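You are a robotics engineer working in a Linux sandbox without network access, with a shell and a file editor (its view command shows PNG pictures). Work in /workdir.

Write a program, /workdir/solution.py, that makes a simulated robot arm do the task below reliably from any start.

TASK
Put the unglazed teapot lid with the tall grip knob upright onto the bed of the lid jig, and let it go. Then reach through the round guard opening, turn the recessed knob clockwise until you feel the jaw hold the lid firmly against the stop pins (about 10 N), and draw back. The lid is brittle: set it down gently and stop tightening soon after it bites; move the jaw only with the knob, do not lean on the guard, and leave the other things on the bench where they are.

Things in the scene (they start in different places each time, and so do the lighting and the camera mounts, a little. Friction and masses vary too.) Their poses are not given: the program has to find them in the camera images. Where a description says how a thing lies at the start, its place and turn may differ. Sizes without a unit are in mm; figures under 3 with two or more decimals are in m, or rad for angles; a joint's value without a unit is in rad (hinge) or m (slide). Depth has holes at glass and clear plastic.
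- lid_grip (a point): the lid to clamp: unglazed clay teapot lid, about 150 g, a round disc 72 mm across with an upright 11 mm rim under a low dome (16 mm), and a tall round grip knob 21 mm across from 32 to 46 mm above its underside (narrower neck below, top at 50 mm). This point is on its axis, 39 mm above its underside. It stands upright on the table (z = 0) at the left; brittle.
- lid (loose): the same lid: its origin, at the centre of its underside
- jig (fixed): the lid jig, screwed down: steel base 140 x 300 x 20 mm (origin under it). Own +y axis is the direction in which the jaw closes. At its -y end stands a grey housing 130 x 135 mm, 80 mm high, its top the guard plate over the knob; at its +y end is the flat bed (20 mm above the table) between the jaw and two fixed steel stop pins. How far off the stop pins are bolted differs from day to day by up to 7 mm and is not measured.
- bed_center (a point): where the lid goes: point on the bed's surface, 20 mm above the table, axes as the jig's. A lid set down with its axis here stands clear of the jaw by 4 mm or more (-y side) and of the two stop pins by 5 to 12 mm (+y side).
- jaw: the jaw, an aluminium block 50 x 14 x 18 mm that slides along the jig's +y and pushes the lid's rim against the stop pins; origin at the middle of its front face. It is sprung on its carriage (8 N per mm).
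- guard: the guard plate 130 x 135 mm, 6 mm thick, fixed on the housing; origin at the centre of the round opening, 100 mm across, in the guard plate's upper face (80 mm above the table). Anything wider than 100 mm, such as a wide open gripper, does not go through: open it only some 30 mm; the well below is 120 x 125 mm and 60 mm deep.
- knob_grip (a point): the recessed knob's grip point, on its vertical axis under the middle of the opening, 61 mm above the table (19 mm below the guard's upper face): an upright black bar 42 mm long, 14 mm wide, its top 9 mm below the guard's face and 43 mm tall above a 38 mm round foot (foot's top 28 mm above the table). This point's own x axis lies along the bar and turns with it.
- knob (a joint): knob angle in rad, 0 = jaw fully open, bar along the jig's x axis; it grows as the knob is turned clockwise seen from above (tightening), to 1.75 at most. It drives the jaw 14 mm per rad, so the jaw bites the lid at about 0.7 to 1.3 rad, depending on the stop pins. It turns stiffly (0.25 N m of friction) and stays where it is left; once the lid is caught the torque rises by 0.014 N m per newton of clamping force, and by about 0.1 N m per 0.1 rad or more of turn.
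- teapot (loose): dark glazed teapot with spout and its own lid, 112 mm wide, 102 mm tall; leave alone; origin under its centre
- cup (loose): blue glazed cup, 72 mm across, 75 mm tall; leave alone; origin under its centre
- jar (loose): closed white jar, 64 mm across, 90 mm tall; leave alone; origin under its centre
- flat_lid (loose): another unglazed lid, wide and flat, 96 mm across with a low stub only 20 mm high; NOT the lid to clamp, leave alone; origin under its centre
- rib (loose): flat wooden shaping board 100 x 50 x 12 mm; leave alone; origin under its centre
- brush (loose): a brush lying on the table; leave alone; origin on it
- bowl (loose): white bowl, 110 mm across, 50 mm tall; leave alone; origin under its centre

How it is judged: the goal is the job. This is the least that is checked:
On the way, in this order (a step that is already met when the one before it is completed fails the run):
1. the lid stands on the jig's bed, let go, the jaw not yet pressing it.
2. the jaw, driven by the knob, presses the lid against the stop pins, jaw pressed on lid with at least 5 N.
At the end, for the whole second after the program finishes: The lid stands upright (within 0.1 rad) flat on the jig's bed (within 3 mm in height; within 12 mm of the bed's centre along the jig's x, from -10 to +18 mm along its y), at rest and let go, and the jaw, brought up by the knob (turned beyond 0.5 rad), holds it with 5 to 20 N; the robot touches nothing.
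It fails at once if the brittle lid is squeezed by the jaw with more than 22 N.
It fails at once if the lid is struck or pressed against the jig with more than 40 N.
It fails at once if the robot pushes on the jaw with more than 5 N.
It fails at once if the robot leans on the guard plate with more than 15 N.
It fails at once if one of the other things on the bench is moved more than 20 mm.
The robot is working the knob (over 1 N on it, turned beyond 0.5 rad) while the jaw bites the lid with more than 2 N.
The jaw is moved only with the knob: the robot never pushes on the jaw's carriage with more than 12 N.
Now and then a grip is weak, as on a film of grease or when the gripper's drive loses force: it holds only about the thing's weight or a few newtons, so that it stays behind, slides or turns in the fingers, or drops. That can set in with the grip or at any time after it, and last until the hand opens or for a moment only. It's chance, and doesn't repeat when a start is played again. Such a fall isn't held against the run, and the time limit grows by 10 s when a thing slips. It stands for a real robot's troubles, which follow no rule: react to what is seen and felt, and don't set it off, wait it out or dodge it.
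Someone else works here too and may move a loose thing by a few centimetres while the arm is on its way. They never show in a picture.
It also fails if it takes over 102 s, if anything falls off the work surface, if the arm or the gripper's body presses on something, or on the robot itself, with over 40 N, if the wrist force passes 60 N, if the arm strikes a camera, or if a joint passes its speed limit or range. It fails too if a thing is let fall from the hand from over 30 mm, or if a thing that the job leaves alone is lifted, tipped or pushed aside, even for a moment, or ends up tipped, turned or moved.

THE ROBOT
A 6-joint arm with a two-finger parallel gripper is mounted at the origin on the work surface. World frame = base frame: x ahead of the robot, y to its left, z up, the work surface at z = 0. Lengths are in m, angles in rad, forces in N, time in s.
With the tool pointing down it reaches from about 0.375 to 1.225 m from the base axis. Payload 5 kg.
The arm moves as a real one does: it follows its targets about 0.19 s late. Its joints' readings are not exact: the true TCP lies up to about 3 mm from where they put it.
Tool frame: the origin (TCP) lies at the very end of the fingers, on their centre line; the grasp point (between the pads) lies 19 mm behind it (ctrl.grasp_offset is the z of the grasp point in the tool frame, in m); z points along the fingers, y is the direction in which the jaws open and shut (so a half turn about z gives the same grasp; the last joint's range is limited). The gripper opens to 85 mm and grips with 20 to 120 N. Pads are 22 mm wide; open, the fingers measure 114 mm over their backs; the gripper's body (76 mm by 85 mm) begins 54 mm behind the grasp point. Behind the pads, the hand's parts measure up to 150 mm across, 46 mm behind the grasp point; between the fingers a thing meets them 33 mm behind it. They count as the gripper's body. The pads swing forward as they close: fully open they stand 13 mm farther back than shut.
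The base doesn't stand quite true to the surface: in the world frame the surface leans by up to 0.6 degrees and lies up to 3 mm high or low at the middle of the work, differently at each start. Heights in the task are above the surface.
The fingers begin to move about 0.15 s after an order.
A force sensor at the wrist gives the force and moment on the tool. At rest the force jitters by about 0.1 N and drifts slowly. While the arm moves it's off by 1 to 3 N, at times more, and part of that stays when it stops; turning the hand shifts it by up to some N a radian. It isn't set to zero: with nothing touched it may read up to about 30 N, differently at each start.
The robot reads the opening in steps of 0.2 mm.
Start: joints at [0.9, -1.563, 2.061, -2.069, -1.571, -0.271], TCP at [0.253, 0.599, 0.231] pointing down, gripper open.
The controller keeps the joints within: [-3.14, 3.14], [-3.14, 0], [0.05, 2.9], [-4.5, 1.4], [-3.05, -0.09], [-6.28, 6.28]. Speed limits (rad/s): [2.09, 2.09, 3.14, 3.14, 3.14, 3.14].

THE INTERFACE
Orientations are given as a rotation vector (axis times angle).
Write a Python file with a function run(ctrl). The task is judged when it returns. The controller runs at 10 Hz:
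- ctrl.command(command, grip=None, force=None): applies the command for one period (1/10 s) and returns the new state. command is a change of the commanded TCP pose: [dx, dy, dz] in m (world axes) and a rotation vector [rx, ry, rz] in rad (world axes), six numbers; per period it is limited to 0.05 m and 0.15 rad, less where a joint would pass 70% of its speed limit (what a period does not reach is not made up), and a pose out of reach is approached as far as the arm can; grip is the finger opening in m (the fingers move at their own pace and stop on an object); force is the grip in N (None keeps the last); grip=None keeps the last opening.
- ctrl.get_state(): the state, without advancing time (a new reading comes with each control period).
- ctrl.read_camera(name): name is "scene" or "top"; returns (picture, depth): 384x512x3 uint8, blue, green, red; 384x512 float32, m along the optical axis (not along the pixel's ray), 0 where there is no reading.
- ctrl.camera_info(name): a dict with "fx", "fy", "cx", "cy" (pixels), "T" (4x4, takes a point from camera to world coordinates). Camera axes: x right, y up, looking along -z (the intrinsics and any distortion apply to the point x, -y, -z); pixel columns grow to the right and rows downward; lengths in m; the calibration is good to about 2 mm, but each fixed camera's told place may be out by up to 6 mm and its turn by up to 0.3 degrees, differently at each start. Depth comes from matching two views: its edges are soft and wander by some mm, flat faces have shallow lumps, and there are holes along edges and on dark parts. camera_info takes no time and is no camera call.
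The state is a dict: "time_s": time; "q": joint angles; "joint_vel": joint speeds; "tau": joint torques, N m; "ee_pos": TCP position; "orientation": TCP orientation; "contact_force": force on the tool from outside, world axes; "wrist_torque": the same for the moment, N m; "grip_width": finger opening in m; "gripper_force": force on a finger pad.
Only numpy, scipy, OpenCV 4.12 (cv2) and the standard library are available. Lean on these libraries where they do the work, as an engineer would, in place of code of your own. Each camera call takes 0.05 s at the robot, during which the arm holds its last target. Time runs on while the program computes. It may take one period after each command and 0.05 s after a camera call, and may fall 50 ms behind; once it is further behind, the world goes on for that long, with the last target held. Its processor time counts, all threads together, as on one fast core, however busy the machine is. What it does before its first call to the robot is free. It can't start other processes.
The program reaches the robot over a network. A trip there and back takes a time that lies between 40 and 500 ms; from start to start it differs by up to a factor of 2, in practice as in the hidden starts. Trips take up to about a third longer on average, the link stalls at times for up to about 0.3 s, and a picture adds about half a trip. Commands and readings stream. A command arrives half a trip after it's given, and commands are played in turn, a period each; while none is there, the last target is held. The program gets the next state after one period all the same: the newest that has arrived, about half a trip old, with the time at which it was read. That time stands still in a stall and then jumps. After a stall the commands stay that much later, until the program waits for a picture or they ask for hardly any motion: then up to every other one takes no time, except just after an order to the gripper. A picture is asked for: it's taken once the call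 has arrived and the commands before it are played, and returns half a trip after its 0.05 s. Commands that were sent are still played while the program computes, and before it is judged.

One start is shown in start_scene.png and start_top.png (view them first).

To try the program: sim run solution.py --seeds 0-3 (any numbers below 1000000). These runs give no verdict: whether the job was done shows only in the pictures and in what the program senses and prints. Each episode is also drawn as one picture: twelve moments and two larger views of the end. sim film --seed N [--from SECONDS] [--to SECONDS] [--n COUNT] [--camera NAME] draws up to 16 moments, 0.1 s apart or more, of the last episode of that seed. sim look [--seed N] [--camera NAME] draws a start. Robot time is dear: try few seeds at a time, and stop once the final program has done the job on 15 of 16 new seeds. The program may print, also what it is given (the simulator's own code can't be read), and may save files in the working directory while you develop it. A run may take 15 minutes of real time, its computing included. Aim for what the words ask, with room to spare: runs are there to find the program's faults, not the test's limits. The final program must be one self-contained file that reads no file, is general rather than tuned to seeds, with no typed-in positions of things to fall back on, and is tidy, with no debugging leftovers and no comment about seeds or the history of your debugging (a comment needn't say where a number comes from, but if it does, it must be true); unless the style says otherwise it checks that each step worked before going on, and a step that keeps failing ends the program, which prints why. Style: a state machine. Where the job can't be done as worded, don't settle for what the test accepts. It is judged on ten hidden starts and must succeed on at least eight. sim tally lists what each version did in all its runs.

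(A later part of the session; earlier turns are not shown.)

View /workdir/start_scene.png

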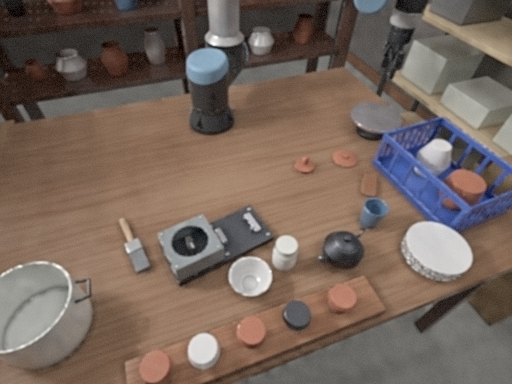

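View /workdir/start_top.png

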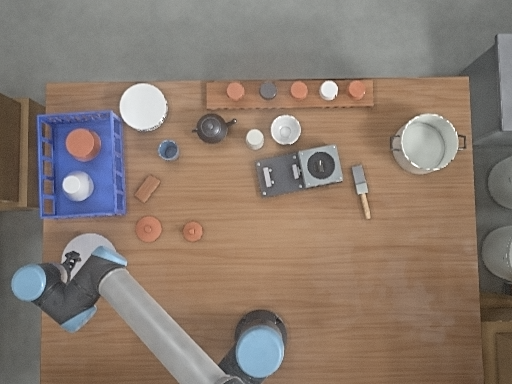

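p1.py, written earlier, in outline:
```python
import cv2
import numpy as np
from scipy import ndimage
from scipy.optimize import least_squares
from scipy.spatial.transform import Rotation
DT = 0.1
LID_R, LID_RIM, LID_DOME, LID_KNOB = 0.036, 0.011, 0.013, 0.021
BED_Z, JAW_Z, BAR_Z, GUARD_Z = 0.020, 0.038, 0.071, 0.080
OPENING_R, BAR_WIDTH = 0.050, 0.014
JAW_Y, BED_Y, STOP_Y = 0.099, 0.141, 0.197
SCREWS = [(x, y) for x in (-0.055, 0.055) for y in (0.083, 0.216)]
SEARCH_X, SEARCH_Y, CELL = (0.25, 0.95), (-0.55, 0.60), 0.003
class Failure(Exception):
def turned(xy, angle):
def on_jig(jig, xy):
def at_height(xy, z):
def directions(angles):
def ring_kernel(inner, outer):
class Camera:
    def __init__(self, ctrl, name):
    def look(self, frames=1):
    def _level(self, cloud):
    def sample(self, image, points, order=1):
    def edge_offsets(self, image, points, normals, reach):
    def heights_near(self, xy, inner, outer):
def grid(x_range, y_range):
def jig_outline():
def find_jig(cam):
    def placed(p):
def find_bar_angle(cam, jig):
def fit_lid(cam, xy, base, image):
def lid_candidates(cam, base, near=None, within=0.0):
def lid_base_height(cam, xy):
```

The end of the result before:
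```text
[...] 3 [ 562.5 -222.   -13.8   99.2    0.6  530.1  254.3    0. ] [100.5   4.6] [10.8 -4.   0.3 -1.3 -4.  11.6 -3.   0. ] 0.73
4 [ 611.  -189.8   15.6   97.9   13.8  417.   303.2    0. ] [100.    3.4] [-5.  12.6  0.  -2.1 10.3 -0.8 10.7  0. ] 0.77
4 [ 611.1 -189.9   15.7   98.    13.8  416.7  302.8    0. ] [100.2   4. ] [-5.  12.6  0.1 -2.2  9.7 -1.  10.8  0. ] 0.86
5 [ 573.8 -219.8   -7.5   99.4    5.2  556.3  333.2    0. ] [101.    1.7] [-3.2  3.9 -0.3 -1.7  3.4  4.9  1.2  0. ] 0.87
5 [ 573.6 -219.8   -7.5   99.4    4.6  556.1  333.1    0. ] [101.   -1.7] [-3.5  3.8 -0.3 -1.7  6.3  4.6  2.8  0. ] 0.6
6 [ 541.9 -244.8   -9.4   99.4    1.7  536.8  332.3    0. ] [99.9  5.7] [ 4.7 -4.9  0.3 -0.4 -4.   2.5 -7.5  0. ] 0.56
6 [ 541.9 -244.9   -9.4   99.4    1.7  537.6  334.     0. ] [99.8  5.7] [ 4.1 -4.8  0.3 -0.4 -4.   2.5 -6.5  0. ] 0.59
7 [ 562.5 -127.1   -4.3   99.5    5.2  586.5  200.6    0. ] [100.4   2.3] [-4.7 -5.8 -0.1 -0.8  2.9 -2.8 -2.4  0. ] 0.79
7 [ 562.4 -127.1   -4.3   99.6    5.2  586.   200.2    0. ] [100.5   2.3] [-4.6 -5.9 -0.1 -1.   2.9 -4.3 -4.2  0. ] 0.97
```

```bash
cd /workdir; cat > p2.py <<'E'


# ---------------------------------------------------------------- arm

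class Arm:
    """Moves the hand, pointing at the bench, in poses (x, y, height above the bench, yaw)."""

    def __init__(self, ctrl, plane):
        self.ctrl, self.plane = ctrl, plane
        self.lean = Rotation.from_rotvec([plane[1], -plane[0], 0])
        self.state = ctrl.get_state()
        self.position = np.array(self.state["ee_pos"])
        self.rotation = Rotation.from_rotvec(self.state["orientation"])
        self.target = np.zeros(4)
        self.target = self.pose

    @property
    def pose(self):
        x, y, z = self.state["ee_pos"]
        along = Rotation.from_rotvec(self.state["orientation"]).apply([1, 0, 0])
        yaw = self.target[3] + wrapped(np.arctan2(along[1], along[0]) - self.target[3], 2 * np.pi)
        return np.array([x, y, z - self.plane @ [x, y, 1], yaw])

    @property
    def force(self):
        return np.array(self.state["contact_force"])

    @property
    def torque(self):
        return self.state["wrist_torque"][2]

    @property
    def width(self):
        return self.state["grip_width"]

    @property
    def time(self):
        return self.state["time_s"]

    def step(self, target=None, grip=None, force=None):
        """One control period towards a target pose."""
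        if target is not None:
            self.target = np.array(target, float)
        x, y, height, yaw = self.target
        position = np.array([x, y, height + self.plane @ [x, y, 1]])
        rotation = self.lean * Rotation.from_euler("xz", [np.pi, yaw])
        change = np.r_[position - self.position, (rotation * self.rotation.inv()).as_rotvec()]
        self.position, self.rotation = position, rotation
        self.state = self.ctrl.command(change, grip=grip, force=force)

    def wait(self, seconds):
        for _ in range(round(seconds / DT)):
            self.step()

    def move(self, goal, speed=0.3, stop=None, settle=True):
        """A smooth straight move. False if stop() cut it short."""
        start = self.target.copy()
        span = np.asarray(goal) - start
        length = np.linalg.norm(span[:3])
        duration = max(length / speed, abs(span[3]) / 1.2, np.sqrt(length / 0.6)) * np.pi / 2
        count = max(2, int(np.ceil(duration / DT)))
        for share in (1 - np.cos(np.linspace(0, np.pi, count + 1)[1:])) / 2:
            self.step(start + share * span)
            if stop and stop():
                return False
        return self.settle(stop) if settle else True

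    def settle(self, stop=None):
        for _ in range(25):
            error = self.pose - self.target
            if np.linalg.norm(error[:3]) < 0.0006 and abs(error[3]) < 0.005:
                return True
            self.step()
            if stop and stop():
                return False
        return True

    def lifted(self, height):
        return np.r_[self.target[:2], height, self.target[3]]

    def grip(self, opening, force=None):
        """Order the fingers, wait until they have moved and stopped, and return the opening."""
        self.step(grip=opening, force=force)
        begun, readings = self.time, [(self.time, self.width)]
        while self.time < begun + 3.0 and abs(self.width - opening) > 0.001:
            self.step()
            readings.append((self.time, self.width))
            earlier = [w for t, w in readings if t < self.time - 0.15]
            moved = abs(self.width - readings[0][1]) > 0.002 or self.time > begun + 1.2
            if moved and earlier and abs(earlier[-1] - self.width) < 0.0003:
                break
        return self.width


def wrapped(angle, period):
    return (angle + period / 2) % period - period / 2


def nearest_yaw(yaw, reference):
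    """The equivalent grasp direction that is closest to the reference."""
    return reference + wrapped(yaw - reference, np.pi)


def run(ctrl):
    top, scene = Camera(ctrl, "top"), Camera(ctrl, "scene")
    top.look(); scene.look()
    jt, _ = find_jig(top); js, _ = find_jig(scene)
    lt, ls = find_lid(top), find_lid(scene)
    slope = (top.plane[:2] + scene.plane[:2]) / 2
    mid = np.array([.55, .1, 1])
    z = np.clip(0.25 * (top.plane + scene.plane) @ mid, -.003, .003)
    arm = Arm(ctrl, np.r_[slope, z - slope @ mid[:2]])
    P = lambda *a: print('%.1f' % arm.time, *a)
    np.set_printoptions(precision=4, suppress=True)
    xy = 0.6 * ls[:2] + 0.4 * lt[:2]
    off = xy - ls[:2]
    P(jt, js, lt, ls)
    yaw = nearest_yaw(js[2], arm.target[3]) + np.pi / 2
    arm.step(grip=0.05, force=20)
    arm.move([*xy, .125, yaw]); scene.look(); l = find_lid(scene, ls[:2], .1); P('hover', l)
    xy = l[:2] + off
    arm.move([*xy, .065, yaw]); scene.look(); l = find_lid(scene, ls[:2], .1); P('hover2', l)
    if l is not None: xy = l[:2] + off
    arm.move([*xy, .065, yaw])
    arm.move([*xy, .026, yaw], .06); scene.look()
    P('w', arm.grip(0, 20)); arm.grip(.04)
    arm.move([*xy, .026, yaw - np.pi / 2]); P('w', arm.grip(0, 20))
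    scene.look(); l = fit_lid(scene, l[:2] if l is not None else xy - off, 0, scene.clay); off = xy - l; P('off', off)
    arm.move(arm.lifted(.088), .1, settle=False)
    bed = on_jig(js, [0, BED_Y])
    arm.move([*(bed + off), .088, yaw - np.pi / 2], .2)
    scene.look(2); l = fit_lid(scene, bed, .062, scene.warmth); P('over', l - bed, lid_base_height(scene, l))
    off = arm.target[:2] - l; P('off', off)
    arm.move([*(bed + off), .07, yaw - np.pi / 2], .1)
    scene.look(2); l = fit_lid(scene, bed, .044, scene.warmth); P('over', l - bed, lid_base_height(scene, l))
    arm.move(arm.lifted(.053), .015)
    scene.look(2); l = fit_lid(scene, bed, .027, scene.warmth); P('over', l - bed, lid_base_height(scene, l))
    arm.wait(.2); f0 = arm.force
    while arm.target[2] > .04 and arm.force[2] - f0[2] < 3:
        arm.step(arm.target - [0, 0, .00015, 0])
    P('contact', arm.pose, arm.target, arm.force - f0)
    arm.step(arm.pose); arm.wait(1); P(arm.force - f0)
    scene.look(2); l = fit_lid(scene, bed, .02, scene.warmth); P('down', l - bed, lid_base_height(scene, l))
    off = arm.target[:2] - l; P('off', off); dz = arm.target[2] - .046; placed = arm.target[:2].copy()
    arm.grip(.04)
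    arm.move(arm.lifted(.12), .15)
    arm.move([.4, .35, .15, arm.target[3]])
    top.look(2); scene.look(2)
    for c, j in ((top, jt), (scene, js)):
        for im in (c.warmth, c.clay):
            l = fit_lid(c, on_jig(j, [0, BED_Y]), .02, im); P(c.name, turned(l - j[:2], -j[2]), placed - l)
    l = fit_lid(top, on_jig(jt, [0, BED_Y]), .02, top.warmth)
    knob = jt[:2] + placed - l
    y0 = nearest_yaw(js[2], arm.target[3])
    arm.step(grip=.03)
    arm.move([*knob, .12, y0 - .05]); arm.move(arm.lifted(.085), .1); scene.look()
    f0 = arm.force
    if not arm.move(arm.lifted(.046 + dz), .02, stop=lambda: np.linalg.norm(arm.force - f0) > 6):
        P('bump'); arm.move(arm.lifted(.12)); return
    arm.wait(.5); f0, t0 = arm.force, arm.torque
    P('w', arm.grip(0, 20), arm.force - f0, arm.torque - t0)
    def comply(d):
        f = arm.force - f0
        f = np.sign(f) * np.maximum(np.abs(f) - 1.5, 0)
        arm.step(arm.target + np.r_[np.clip(f * 4e-6, -2e-4, 2e-4), -d])
    for i in range(15): comply(0)
    P(arm.force - f0)
    arm.step(grip=0, force=50)
    for i in range(8): comply(0)
    log = []
    while y0 - arm.target[3] < 1.5:
        a = y0 - arm.pose[3]
        comply(.02 if y0 - arm.target[3] < .5 else .005)
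        log.append((a, arm.torque - t0))
        L = np.array(log)
        if a > .65 and np.mean(L[-3:, 1]) - np.median(L[(L[:, 0] > .5) & (L[:, 0] < a - .1), 1]) > .1: break
        if np.linalg.norm(arm.force - f0) > 30: break
    P('stop', a, arm.target[:2] - knob)
    arm.wait(1.5)
    arm.grip(.03); arm.wait(.5); P(arm.force - f0, arm.torque - t0)
    arm.move(arm.lifted(.13), .1); arm.move([.4, -.35, .2, arm.target[3]])
    top.look(2); scene.look(2)
E
cat > harness.py <<'E'


_run = run
def run(ctrl):
    import pickle, time, os, sys
    class W:
        grasp_offset = ctrl.grasp_offset
        def __init__(s): s.L = dict(st=[], cmd=[], im=[], info={n: ctrl.camera_info(n) for n in ('top', 'scene')}, tag=[])
        def get_state(s): return ctrl.get_state()
        def camera_info(s, n): return ctrl.camera_info(n)
        def read_camera(s, n):
            r = ctrl.read_camera(n); s.L['im'].append((n, len(s.L['st']), r[0], r[1])); return r
        def command(s, c, grip=None, force=None):
            r = ctrl.command(c, grip=grip, force=force); s.L['st'].append(r); s.L['cmd'].append((c, grip, force)); return r
    w = W()
    try: _run(w)
    finally:
        fn = '/workdir/logs/%d.pkl' % int(time.time() * 100 % 1e7); print('log', fn)
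        pickle.dump(w.L, open(fn, 'wb'))
E
mkdir -p logs; cat p1.py p2.py harness.py > dev.py; time sim run dev.py --seeds 3; ls pics
```

```text
seed 3: ran (67.67 s, 0.69 s of it while the program computed)
  peaks (forces smoothed over 0.04 s; joint_speed as a share of its limit): {'wrist_N': 17.44, 'joint_speed': 0.37}; upsets: ['lid was moved 25 mm at 2.7 s']
  printed:
    1.1 [ 0.5316 -0.2604  0.0487] [ 0.5328 -0.2535  0.0515] [0.5038 0.2075 0.    ] [0.5025 0.2127 0.    ]
    4.0 hover [0.4871 0.2352 0.    ]
    5.4 hover2 [0.4898 0.2341 0.    ]
    8.6 w 0.019975
    12.3 w 0.019975
    12.3 off [0.0023 0.0017]
    16.9 over [ 0.0029 -0.0006] 0.056035995348065484
    16.9 off [-0.0006  0.0023]
    18.1 over [-0.0008 -0.0003] 0.04444393111091606
    20.6 over [-0.0051  0.0024] 0.03145458810573211
    26.4 contact [ 0.525  -0.1104  0.0457  0.0515] [ 0.525  -0.1104  0.0452  0.0515] [-1.0836  0.6765  3.7742]
    27.6 [ 0.3647 -0.1171  0.8363]
    27.6 down [-0.0059  0.0026] 0.02491434205767136
    27.6 off [ 0.0053 -0.0004]
    32.8 top [0.0002 0.1435] [0.0002 0.0067]
    32.8 top [-0.0001  0.1444] [0.0005 0.0059]
    32.8 scene [-0.0031  0.1429] [0.0026 0.0006]
    32.8 scene [-0.0047  0.1436] [ 0.0043 -0.0001]
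    43.1 w 0.01363 [-2.8131 10.3741 11.3776] -0.1916516683632387
    44.6 [1.7515 4.9115 0.2543]
    59.5 stop 1.0724361220234253 [0.    0.001]
    62.0 [-1.0473 -0.7448  0.0852] 0.0019826324326309482
    log /workdir/logs/1711727.pkl
seed 3 drawn, picture: /workdir/pics/film_9_3.png
1 run
film_9_3.png

real	2m41.823s
user	0m0.071s
sys	0m0.022s
```

View /workdir/pics/film_9_3.png

```bash
cd /workdir; cat > pl.py <<'E'
import pickle,sys,numpy as np,cv2
from scipy.spatial.transform import Rotation as R
def load(f):
    L=pickle.load(open(f,'rb'));S={k:np.array([s[k] for s in L['st']]) for k in L['st'][0]}
    a=R.from_rotvec(S['orientation']).apply([1,0,0]);S['yaw']=np.unwrap(np.arctan2(a[:,1],a[:,0]));return L,S
def panel(x,ys,name,W=1500,H=210):
    im=np.full((H,W,3),255,np.uint8);ys=np.atleast_2d(ys);lo,hi=ys.min(),ys.max()+1e-9
    X=lambda v:60+(v-x.min())/np.ptp(x)*(W-70);Y=lambda v:H-15-(v-lo)/(hi-lo)*(H-25)
    def ticks(a,b,n):
        s=10**np.floor(np.log10((b-a)/n));s*=[m for m in(1,2,5,10) if (b-a)/(s*m)<=n][0];return np.arange(np.ceil(a/s)*s,b,s)
    for v in ticks(x.min(),x.max(),25):cv2.line(im,(int(X(v)),0),(int(X(v)),H),(225,)*3);cv2.putText(im,'%g'%round(v,4),(int(X(v)),H-3),0,.35,0)
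    for v in ticks(lo,hi,9):cv2.line(im,(55,int(Y(v))),(W,int(Y(v))),(225,)*3);cv2.putText(im,'%g'%round(v,5),(2,int(Y(v))+3),0,.35,0)
    for y,c in zip(ys,[(0,0,220),(0,150,0),(220,0,0),(0,0,0)]):cv2.polylines(im,[np.c_[X(x),Y(y)].astype(np.int32)],False,c,1,cv2.LINE_AA)
    cv2.putText(im,name,(70,14),0,.5,0);return im
if __name__=='__main__':
    L,S=load(sys.argv[1]);t=S['time_s'];m=(t>float(sys.argv[2]))&(t<float(sys.argv[3]));t=t[m]
    cv2.imwrite('a.png',np.vstack([panel(t,S['contact_force'][m].T-S['contact_force'][m][0][:,None],'F'),panel(t,S['wrist_torque'][m,:2].T,'Mxy'),panel(t,S['wrist_torque'][m,2],'Mz'),panel(t,S['tau'][m,5],'tau6'),panel(t,S['ee_pos'][m,2]*1e3,'z'),panel(t,S['yaw'][m],'yaw'),panel(t,[S['grip_width'][m]*1e3,S['gripper_force'][m]],'w,gf')]))
E
python3 pl.py logs/1711727.pkl 40 64; cp a.png b.png; python3 pl.py logs/1711727.pkl 0 41
cat > ims.py <<'E'
from pl import *
L,S=load(sys.argv[1]);o=[]
for n,i,im,z in L['im']:
    if n!='scene':continue
    I=L['info'][n];p=S['ee_pos'][max(i-1,0)].copy();p[2]=.05;q=(p-I['T'][:3,3])@I['T'][:3,:3];u=int(I['cx']+I['fx']*q[0]/-q[2]);v=int(I['cy']-I['fy']*q[1]/-q[2])
    c=cv2.resize(cv2.getRectSubPix(im,(76,76),(u,v)),None,fx=5,fy=5,interpolation=cv2.INTER_CUBIC);cv2.putText(c,'%.1f'%S['time_s'][max(i-1,0)],(5,20),0,.6,(0,255,255))
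    if not o or last!=i:o.append(c)
    last=i
while len(o)%4:o.append(o[0]*0)
cv2.imwrite('c.png',np.vstack([np.hstack(o[i:i+4]) for i in range(0,len(o),4)]))
E
python3 ims.py logs/1711727.pkl
```

View /workdir/a.png

View /workdir/b.png

View /workdir/c.png

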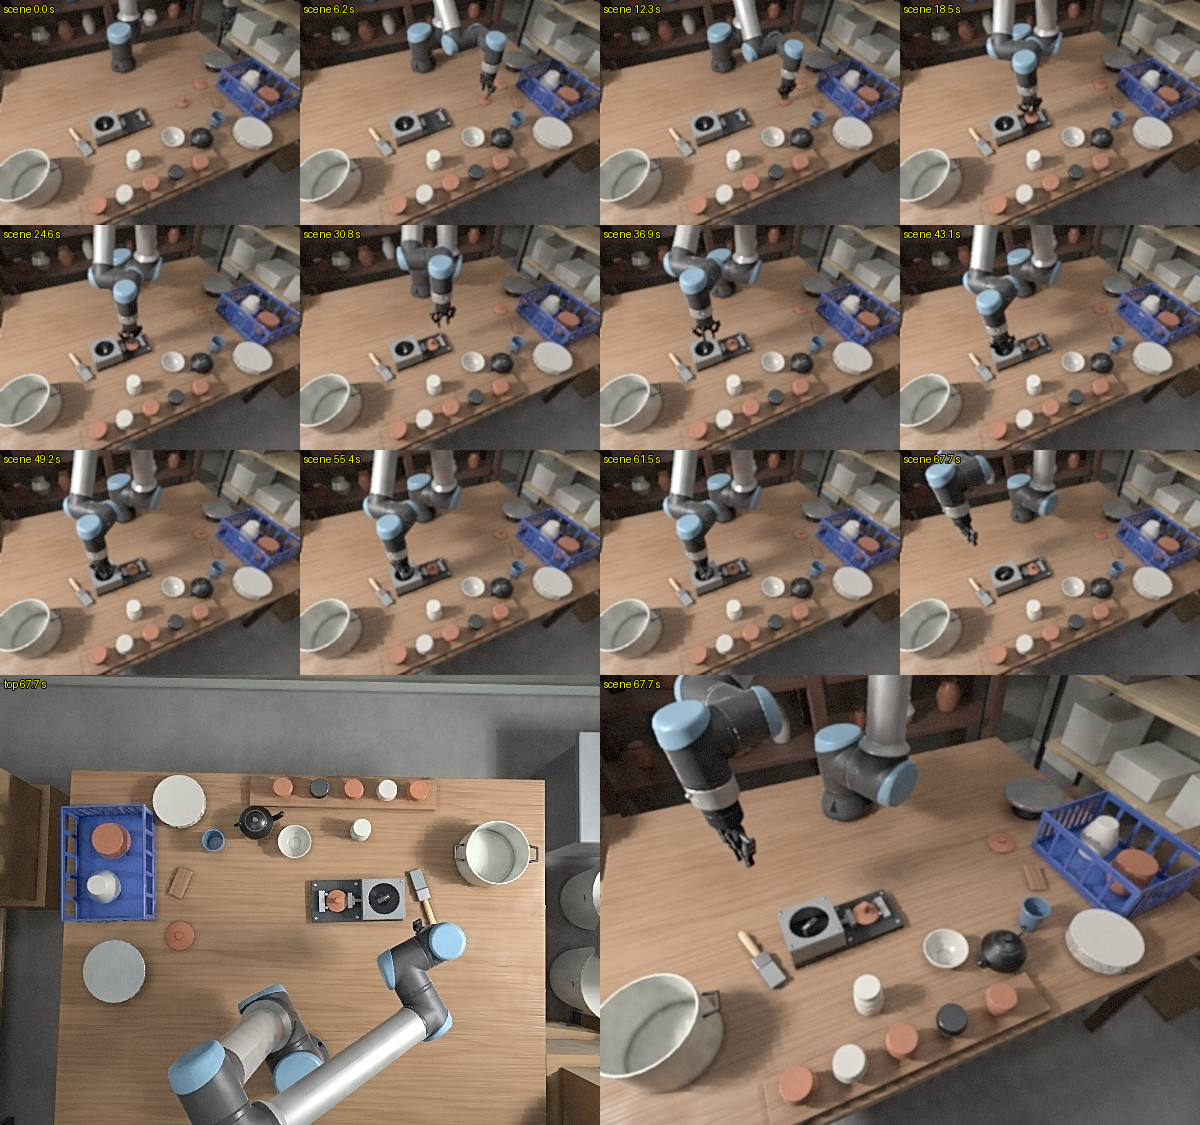

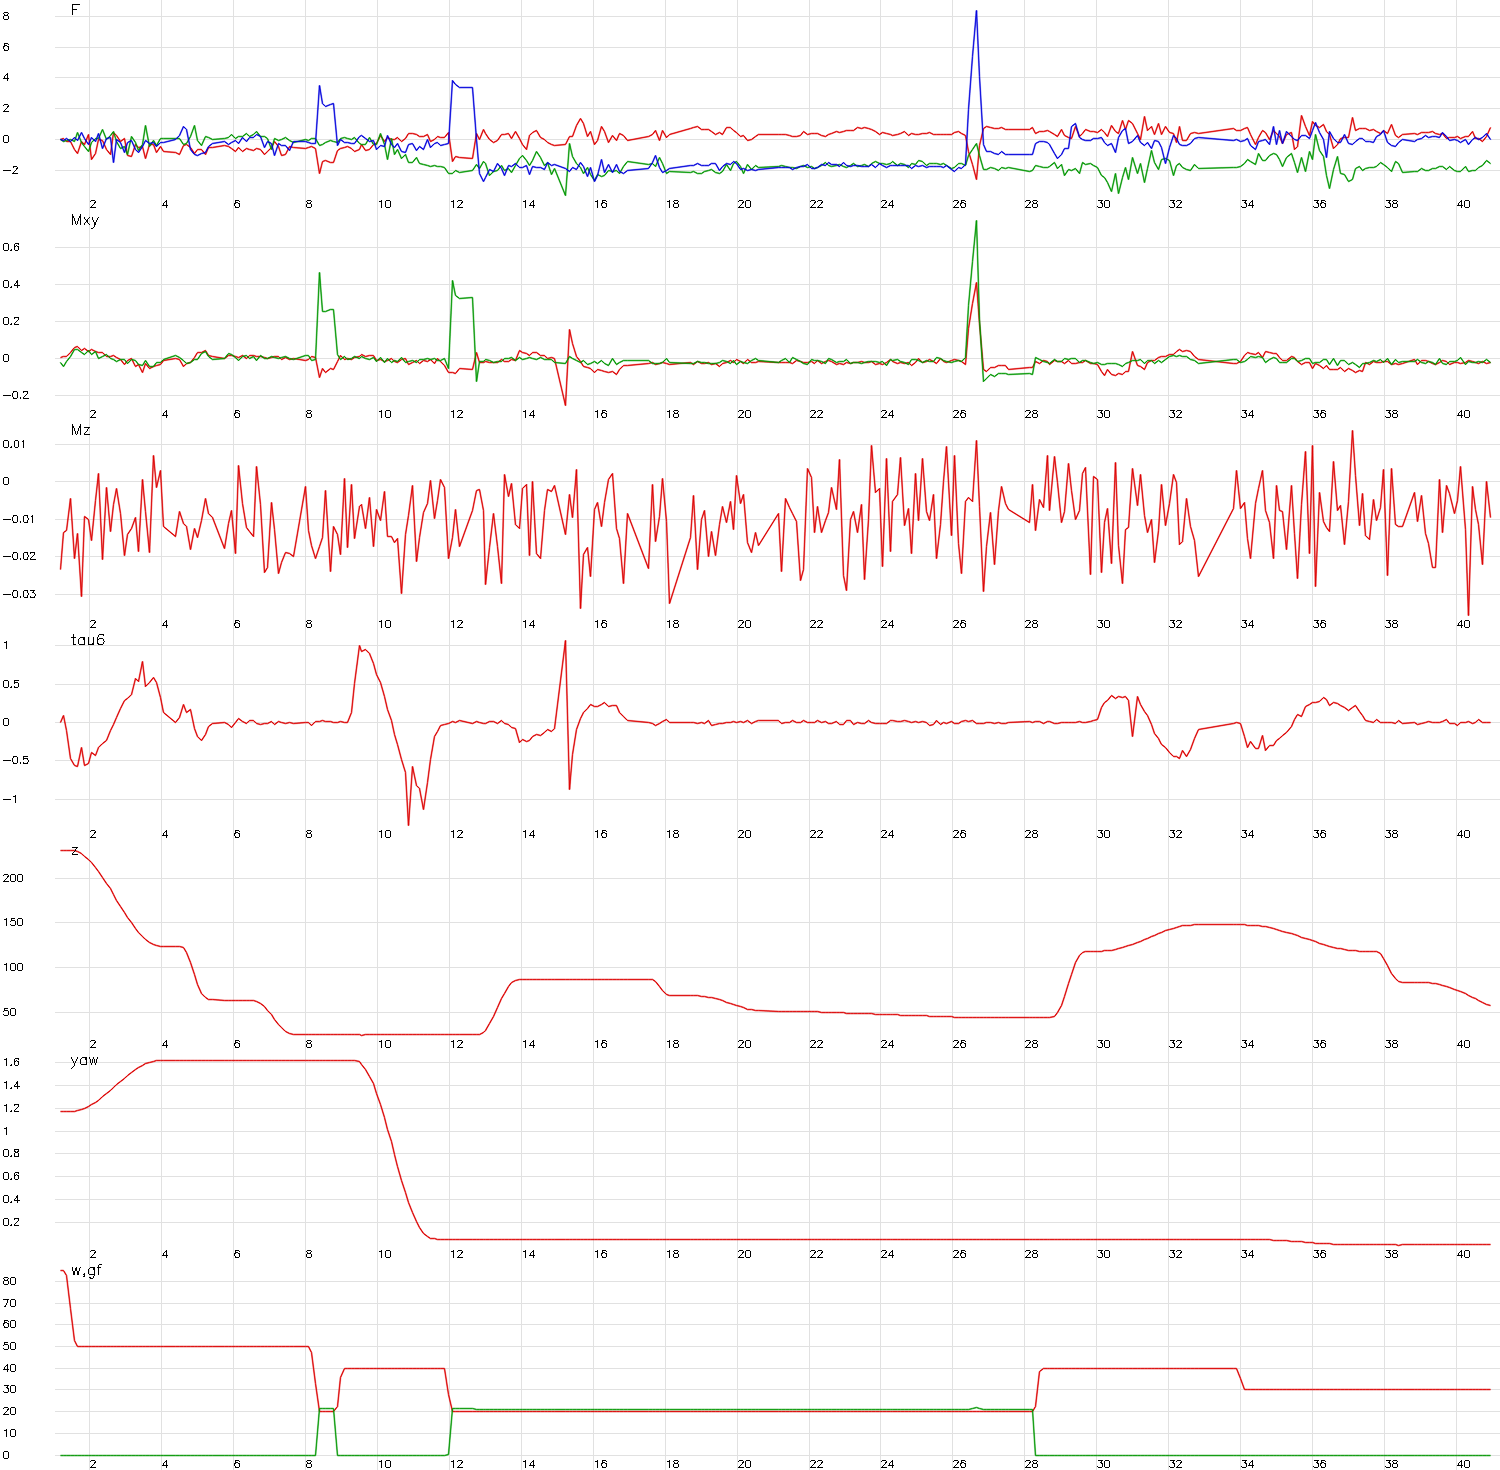

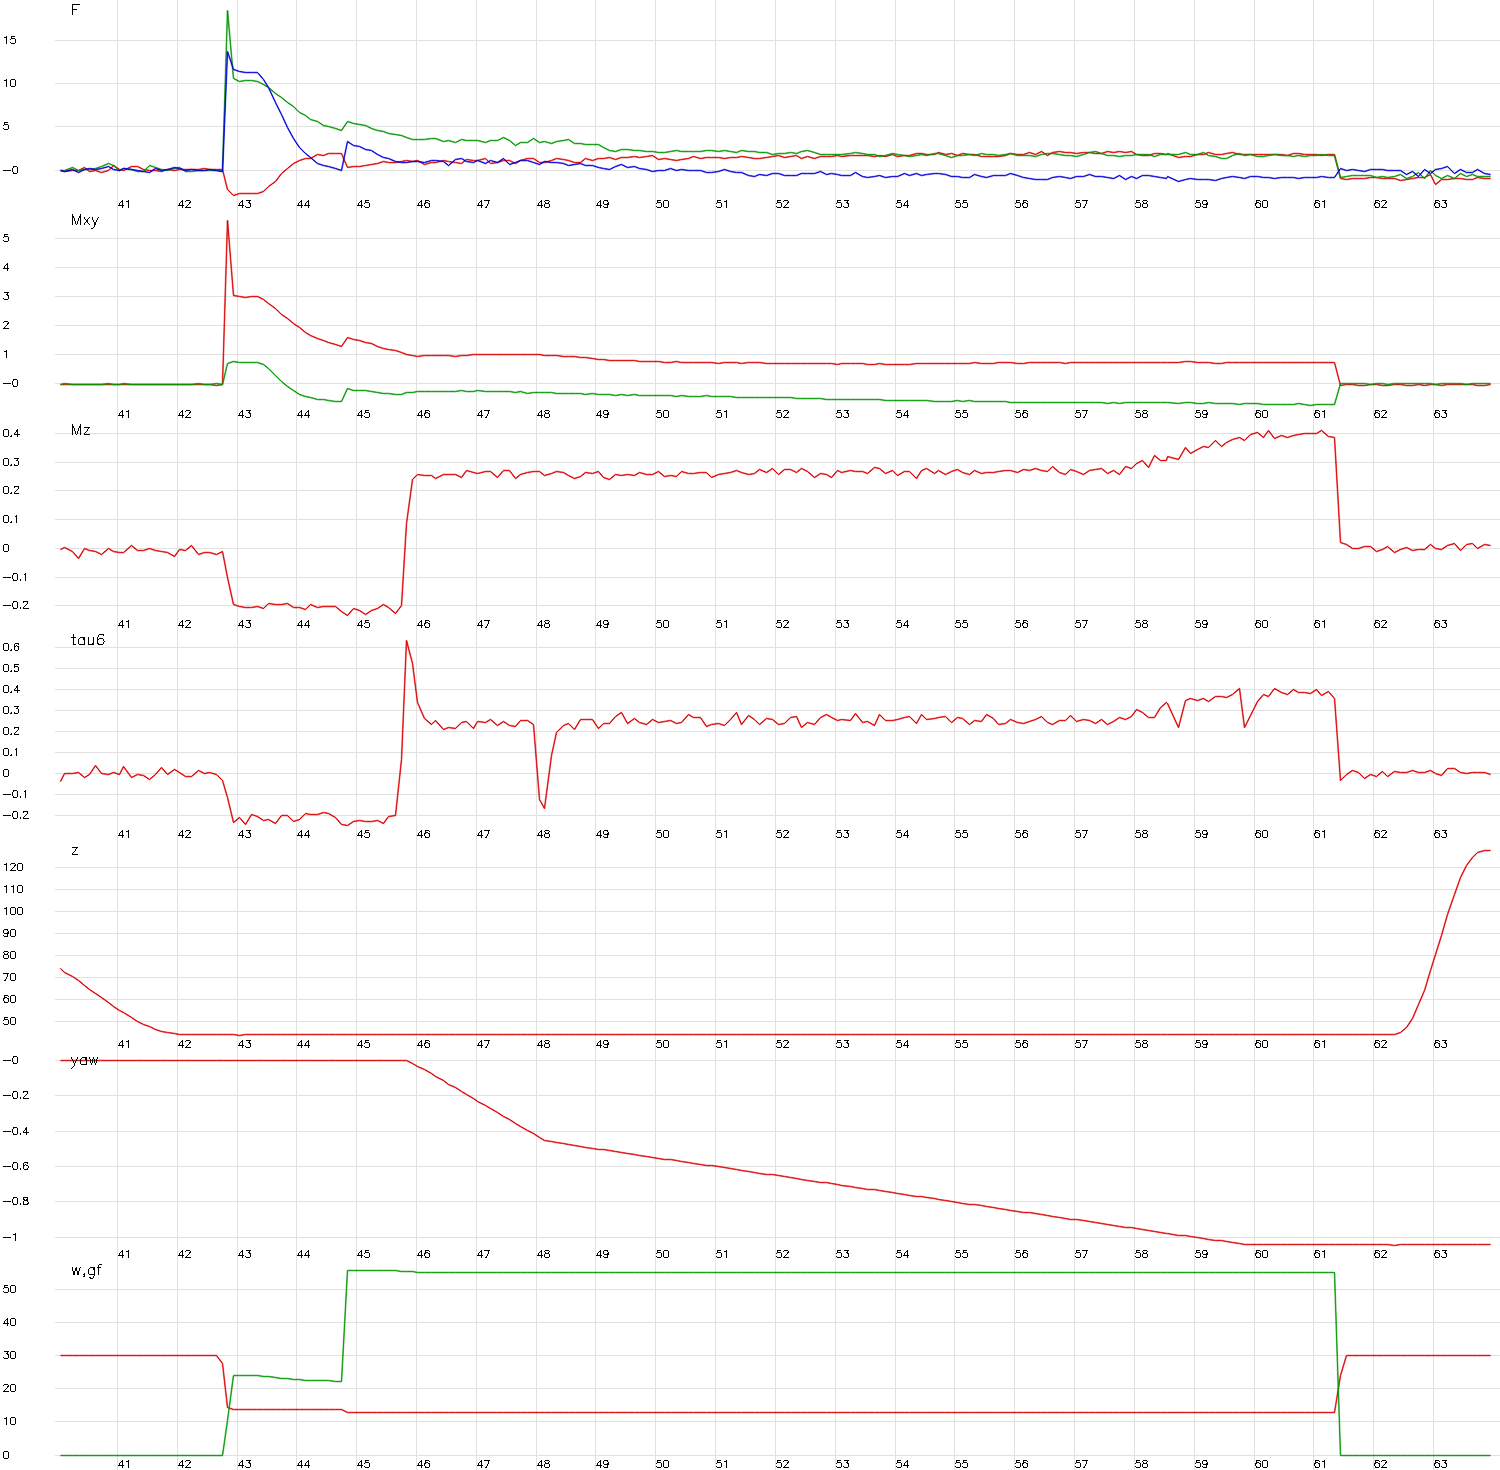

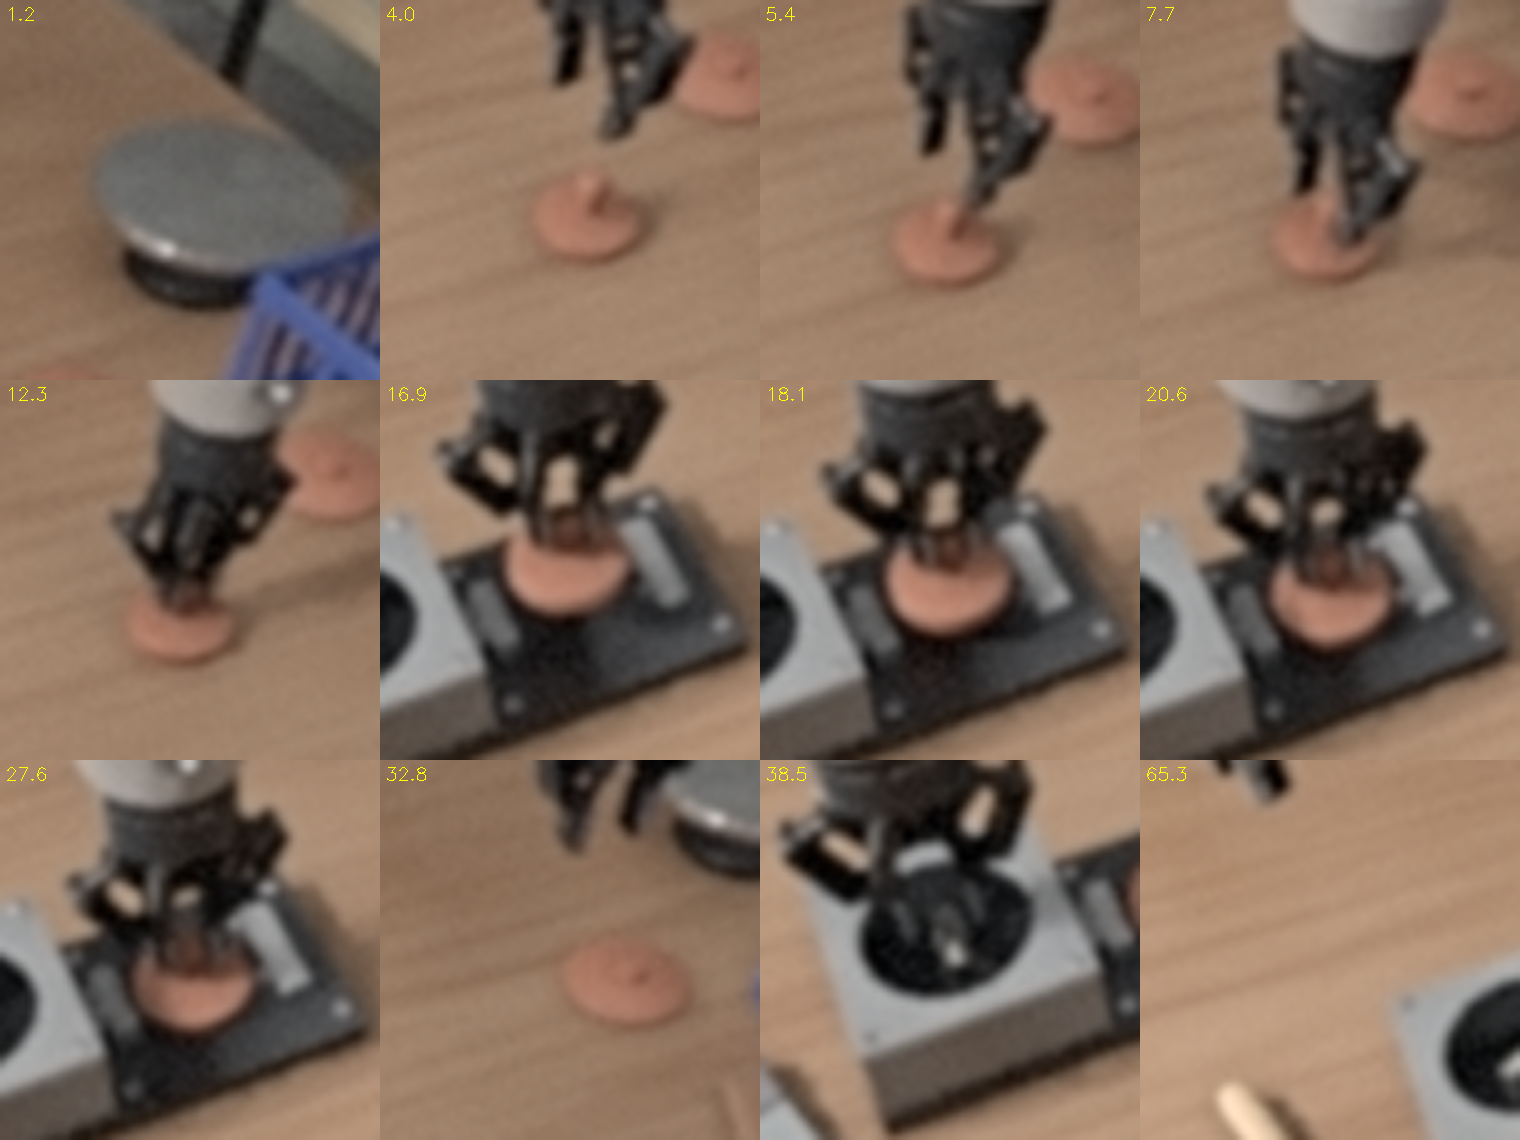

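```bash
cd /workdir; cat > t2.py <<'E'
from p1 import *
from pl import load
np.set_printoptions(precision=1,suppress=True,linewidth=200)
L,S=load('logs/1711727.pkl')
class Fake:
    def camera_info(s,n): return L['info'][n]
    def read_camera(s,n): assert L['im'][s.i][0]==n; return L['im'][s.i][2:]
f=Fake();print([(k,i[0],round(S['time_s'][max(i[1]-1,0)],1)) for k,i in enumerate(L['im'])])
top,sc=Camera(f,'top'),Camera(f,'scene');f.i=0;top.look();f.i=1;sc.look()
def hm(c):
    P=c.cloud.reshape(-1,3);P=P[np.isfinite(P[:,2])&(P[:,2]<.25)];P=P[np.argsort(P[:,2])]
    im=np.zeros((200,330),np.float32);i=((P[:,0]-.15)/.004).astype(int);j=((P[:,1]+.5)/.004).astype(int);m=(i>=0)&(i<200)&(j>=0)&(j<330);im[i[m],j[m]]=P[m,2]
    return cv2.resize(cv2.applyColorMap(np.clip(im*1275,0,255).astype(np.uint8),cv2.COLORMAP_TURBO),None,fx=2,fy=2,interpolation=0)
a=[hm(top),hm(sc)];print('crate',np.nanpercentile(top.cloud[...,2][(abs(top.cloud[...,0]-.6)<.15)&(abs(top.cloud[...,1]-.6)<.15)],[90,99]))
f.i=2;sc.look();a.append(hm(sc));f.i=3;sc.look();a.append(hm(sc))
cv2.imwrite('a.png',np.vstack([np.hstack(a[:2]),np.hstack(a[2:])]))
print(np.nanpercentile(top.cloud[...,2][(abs(top.cloud[...,0]-.6)<.15)&(abs(top.cloud[...,1]-.6)<.15)],[90,99])*1e3)
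xy=np.array([.5254,-.1102]);v=sc.pose[:2,3]-xy;v/=np.linalg.norm(v)
for i,b in((6,.062),(8,.044),(10,.027),(12,.02)):
    f.i=i;sc.look();r=np.arange(6,56,3)*1e-3;p=at_height(xy+r[:,None]*v,b+.011)
    print(b);print(' h',(sc.sample(sc.cloud[...,2],p,0)-b)*1e3);print(' R',sc.sample(sc.picture[...,2],p));print(' W',sc.sample(sc.warmth,p))
E
python3 t2.py
```

View /workdir/a.png

```text
[(0, 'top', np.float64(1.2)), (1, 'scene', np.float64(1.2)), (2, 'scene', np.float64(4.0)), (3, 'scene', np.float64(5.4)), (4, 'scene', np.float64(7.6)), (5, 'scene', np.float64(12.3)), (6, 'scene', np.float64(16.9)), (7, 'scene', np.float64(16.9)), (8, 'scene', np.float64(18.1)), (9, 'scene', np.float64(18.1)), (10, 'scene', np.float64(20.6)), (11, 'scene', np.float64(20.6)), (12, 'scene', np.float64(27.6)), (13, 'scene', np.float64(27.6)), (14, 'top', np.float64(32.8)), (15, 'top', np.float64(32.8)), (16, 'scene', np.float64(32.8)), (17, 'scene', np.float64(32.8)), (18, 'scene', np.float64(38.5)), (19, 'top', np.float64(65.3)), (20, 'top', np.float64(65.3)), (21, 'scene', np.float64(65.3)), (22, 'scene', np.float64(65.3))]
crate [0.1 0.1]
[105.8 127.8]
0.062
 h [ 21.4  20.3  16.1  17.1  14.5  16.9  16.3  16.5  13.6  13.6  10.6   8.9   6.7  -3.3 -22.5 -22.5 -35.8]
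 R [135.5 160.6 171.6 174.8 177.1 179.5 180.1 185.8 186.5 183.7 176.9 162.6 135.4 111.6  78.6  45.3  20.9]
 W [58.8 63.3 67.1 70.  72.1 73.6 74.3 74.9 73.7 71.6 68.  62.6 54.7 45.1 34.2 23.7 14.9]
0.044
 h [ 20.4  18.2  15.   15.   15.1  13.4  12.8  13.2  13.2  11.4  12.    5.6   1.8   1.8 -15.9 -21.7 -24.2]
 R [155.3 165.1 170.2 173.1 176.1 183.3 184.7 184.8 184.1 177.6 156.4 125.1  97.   66.1  37.9  22.8  30.5]
 W [63.5 67.6 70.2 72.4 74.2 74.9 74.8 73.3 70.8 66.9 60.9 52.7 42.9 32.6 23.  14.9  9.1]
0.027
 h [17.6 17.6 16.8 15.7 13.5 17.6 11.2 12.1 12.9  9.1  9.1  6.9  2.9 -1.4 -7.2 -6.9 -6.9]
 R [148.5 164.3 171.4 174.  175.8 178.4 181.2 183.8 181.1 169.1 143.6 109.7  76.3  48.8  31.6  29.3  29.3]
 W [62.8 66.3 69.2 70.8 72.4 73.  72.6 71.  67.7 61.8 54.6 46.1 36.3 27.1 18.5 12.4  8.4]
0.02
 h [18.1 15.  17.3 15.7 14.8 13.3 14.3 14.3 12.2 11.  10.8  3.5  3.5  2.1  0.9 -1.3  0.3]
 R [154.6 163.8 170.2 174.  176.6 176.6 177.8 179.8 177.4 164.6 138.9 100.9  67.8  46.8  36.6  32.2  37.1]
 W [61.1 64.8 68.1 70.6 72.  72.  70.7 68.2 64.5 59.2 50.8 41.8 31.9 22.3 14.7  8.9  5.2]
```

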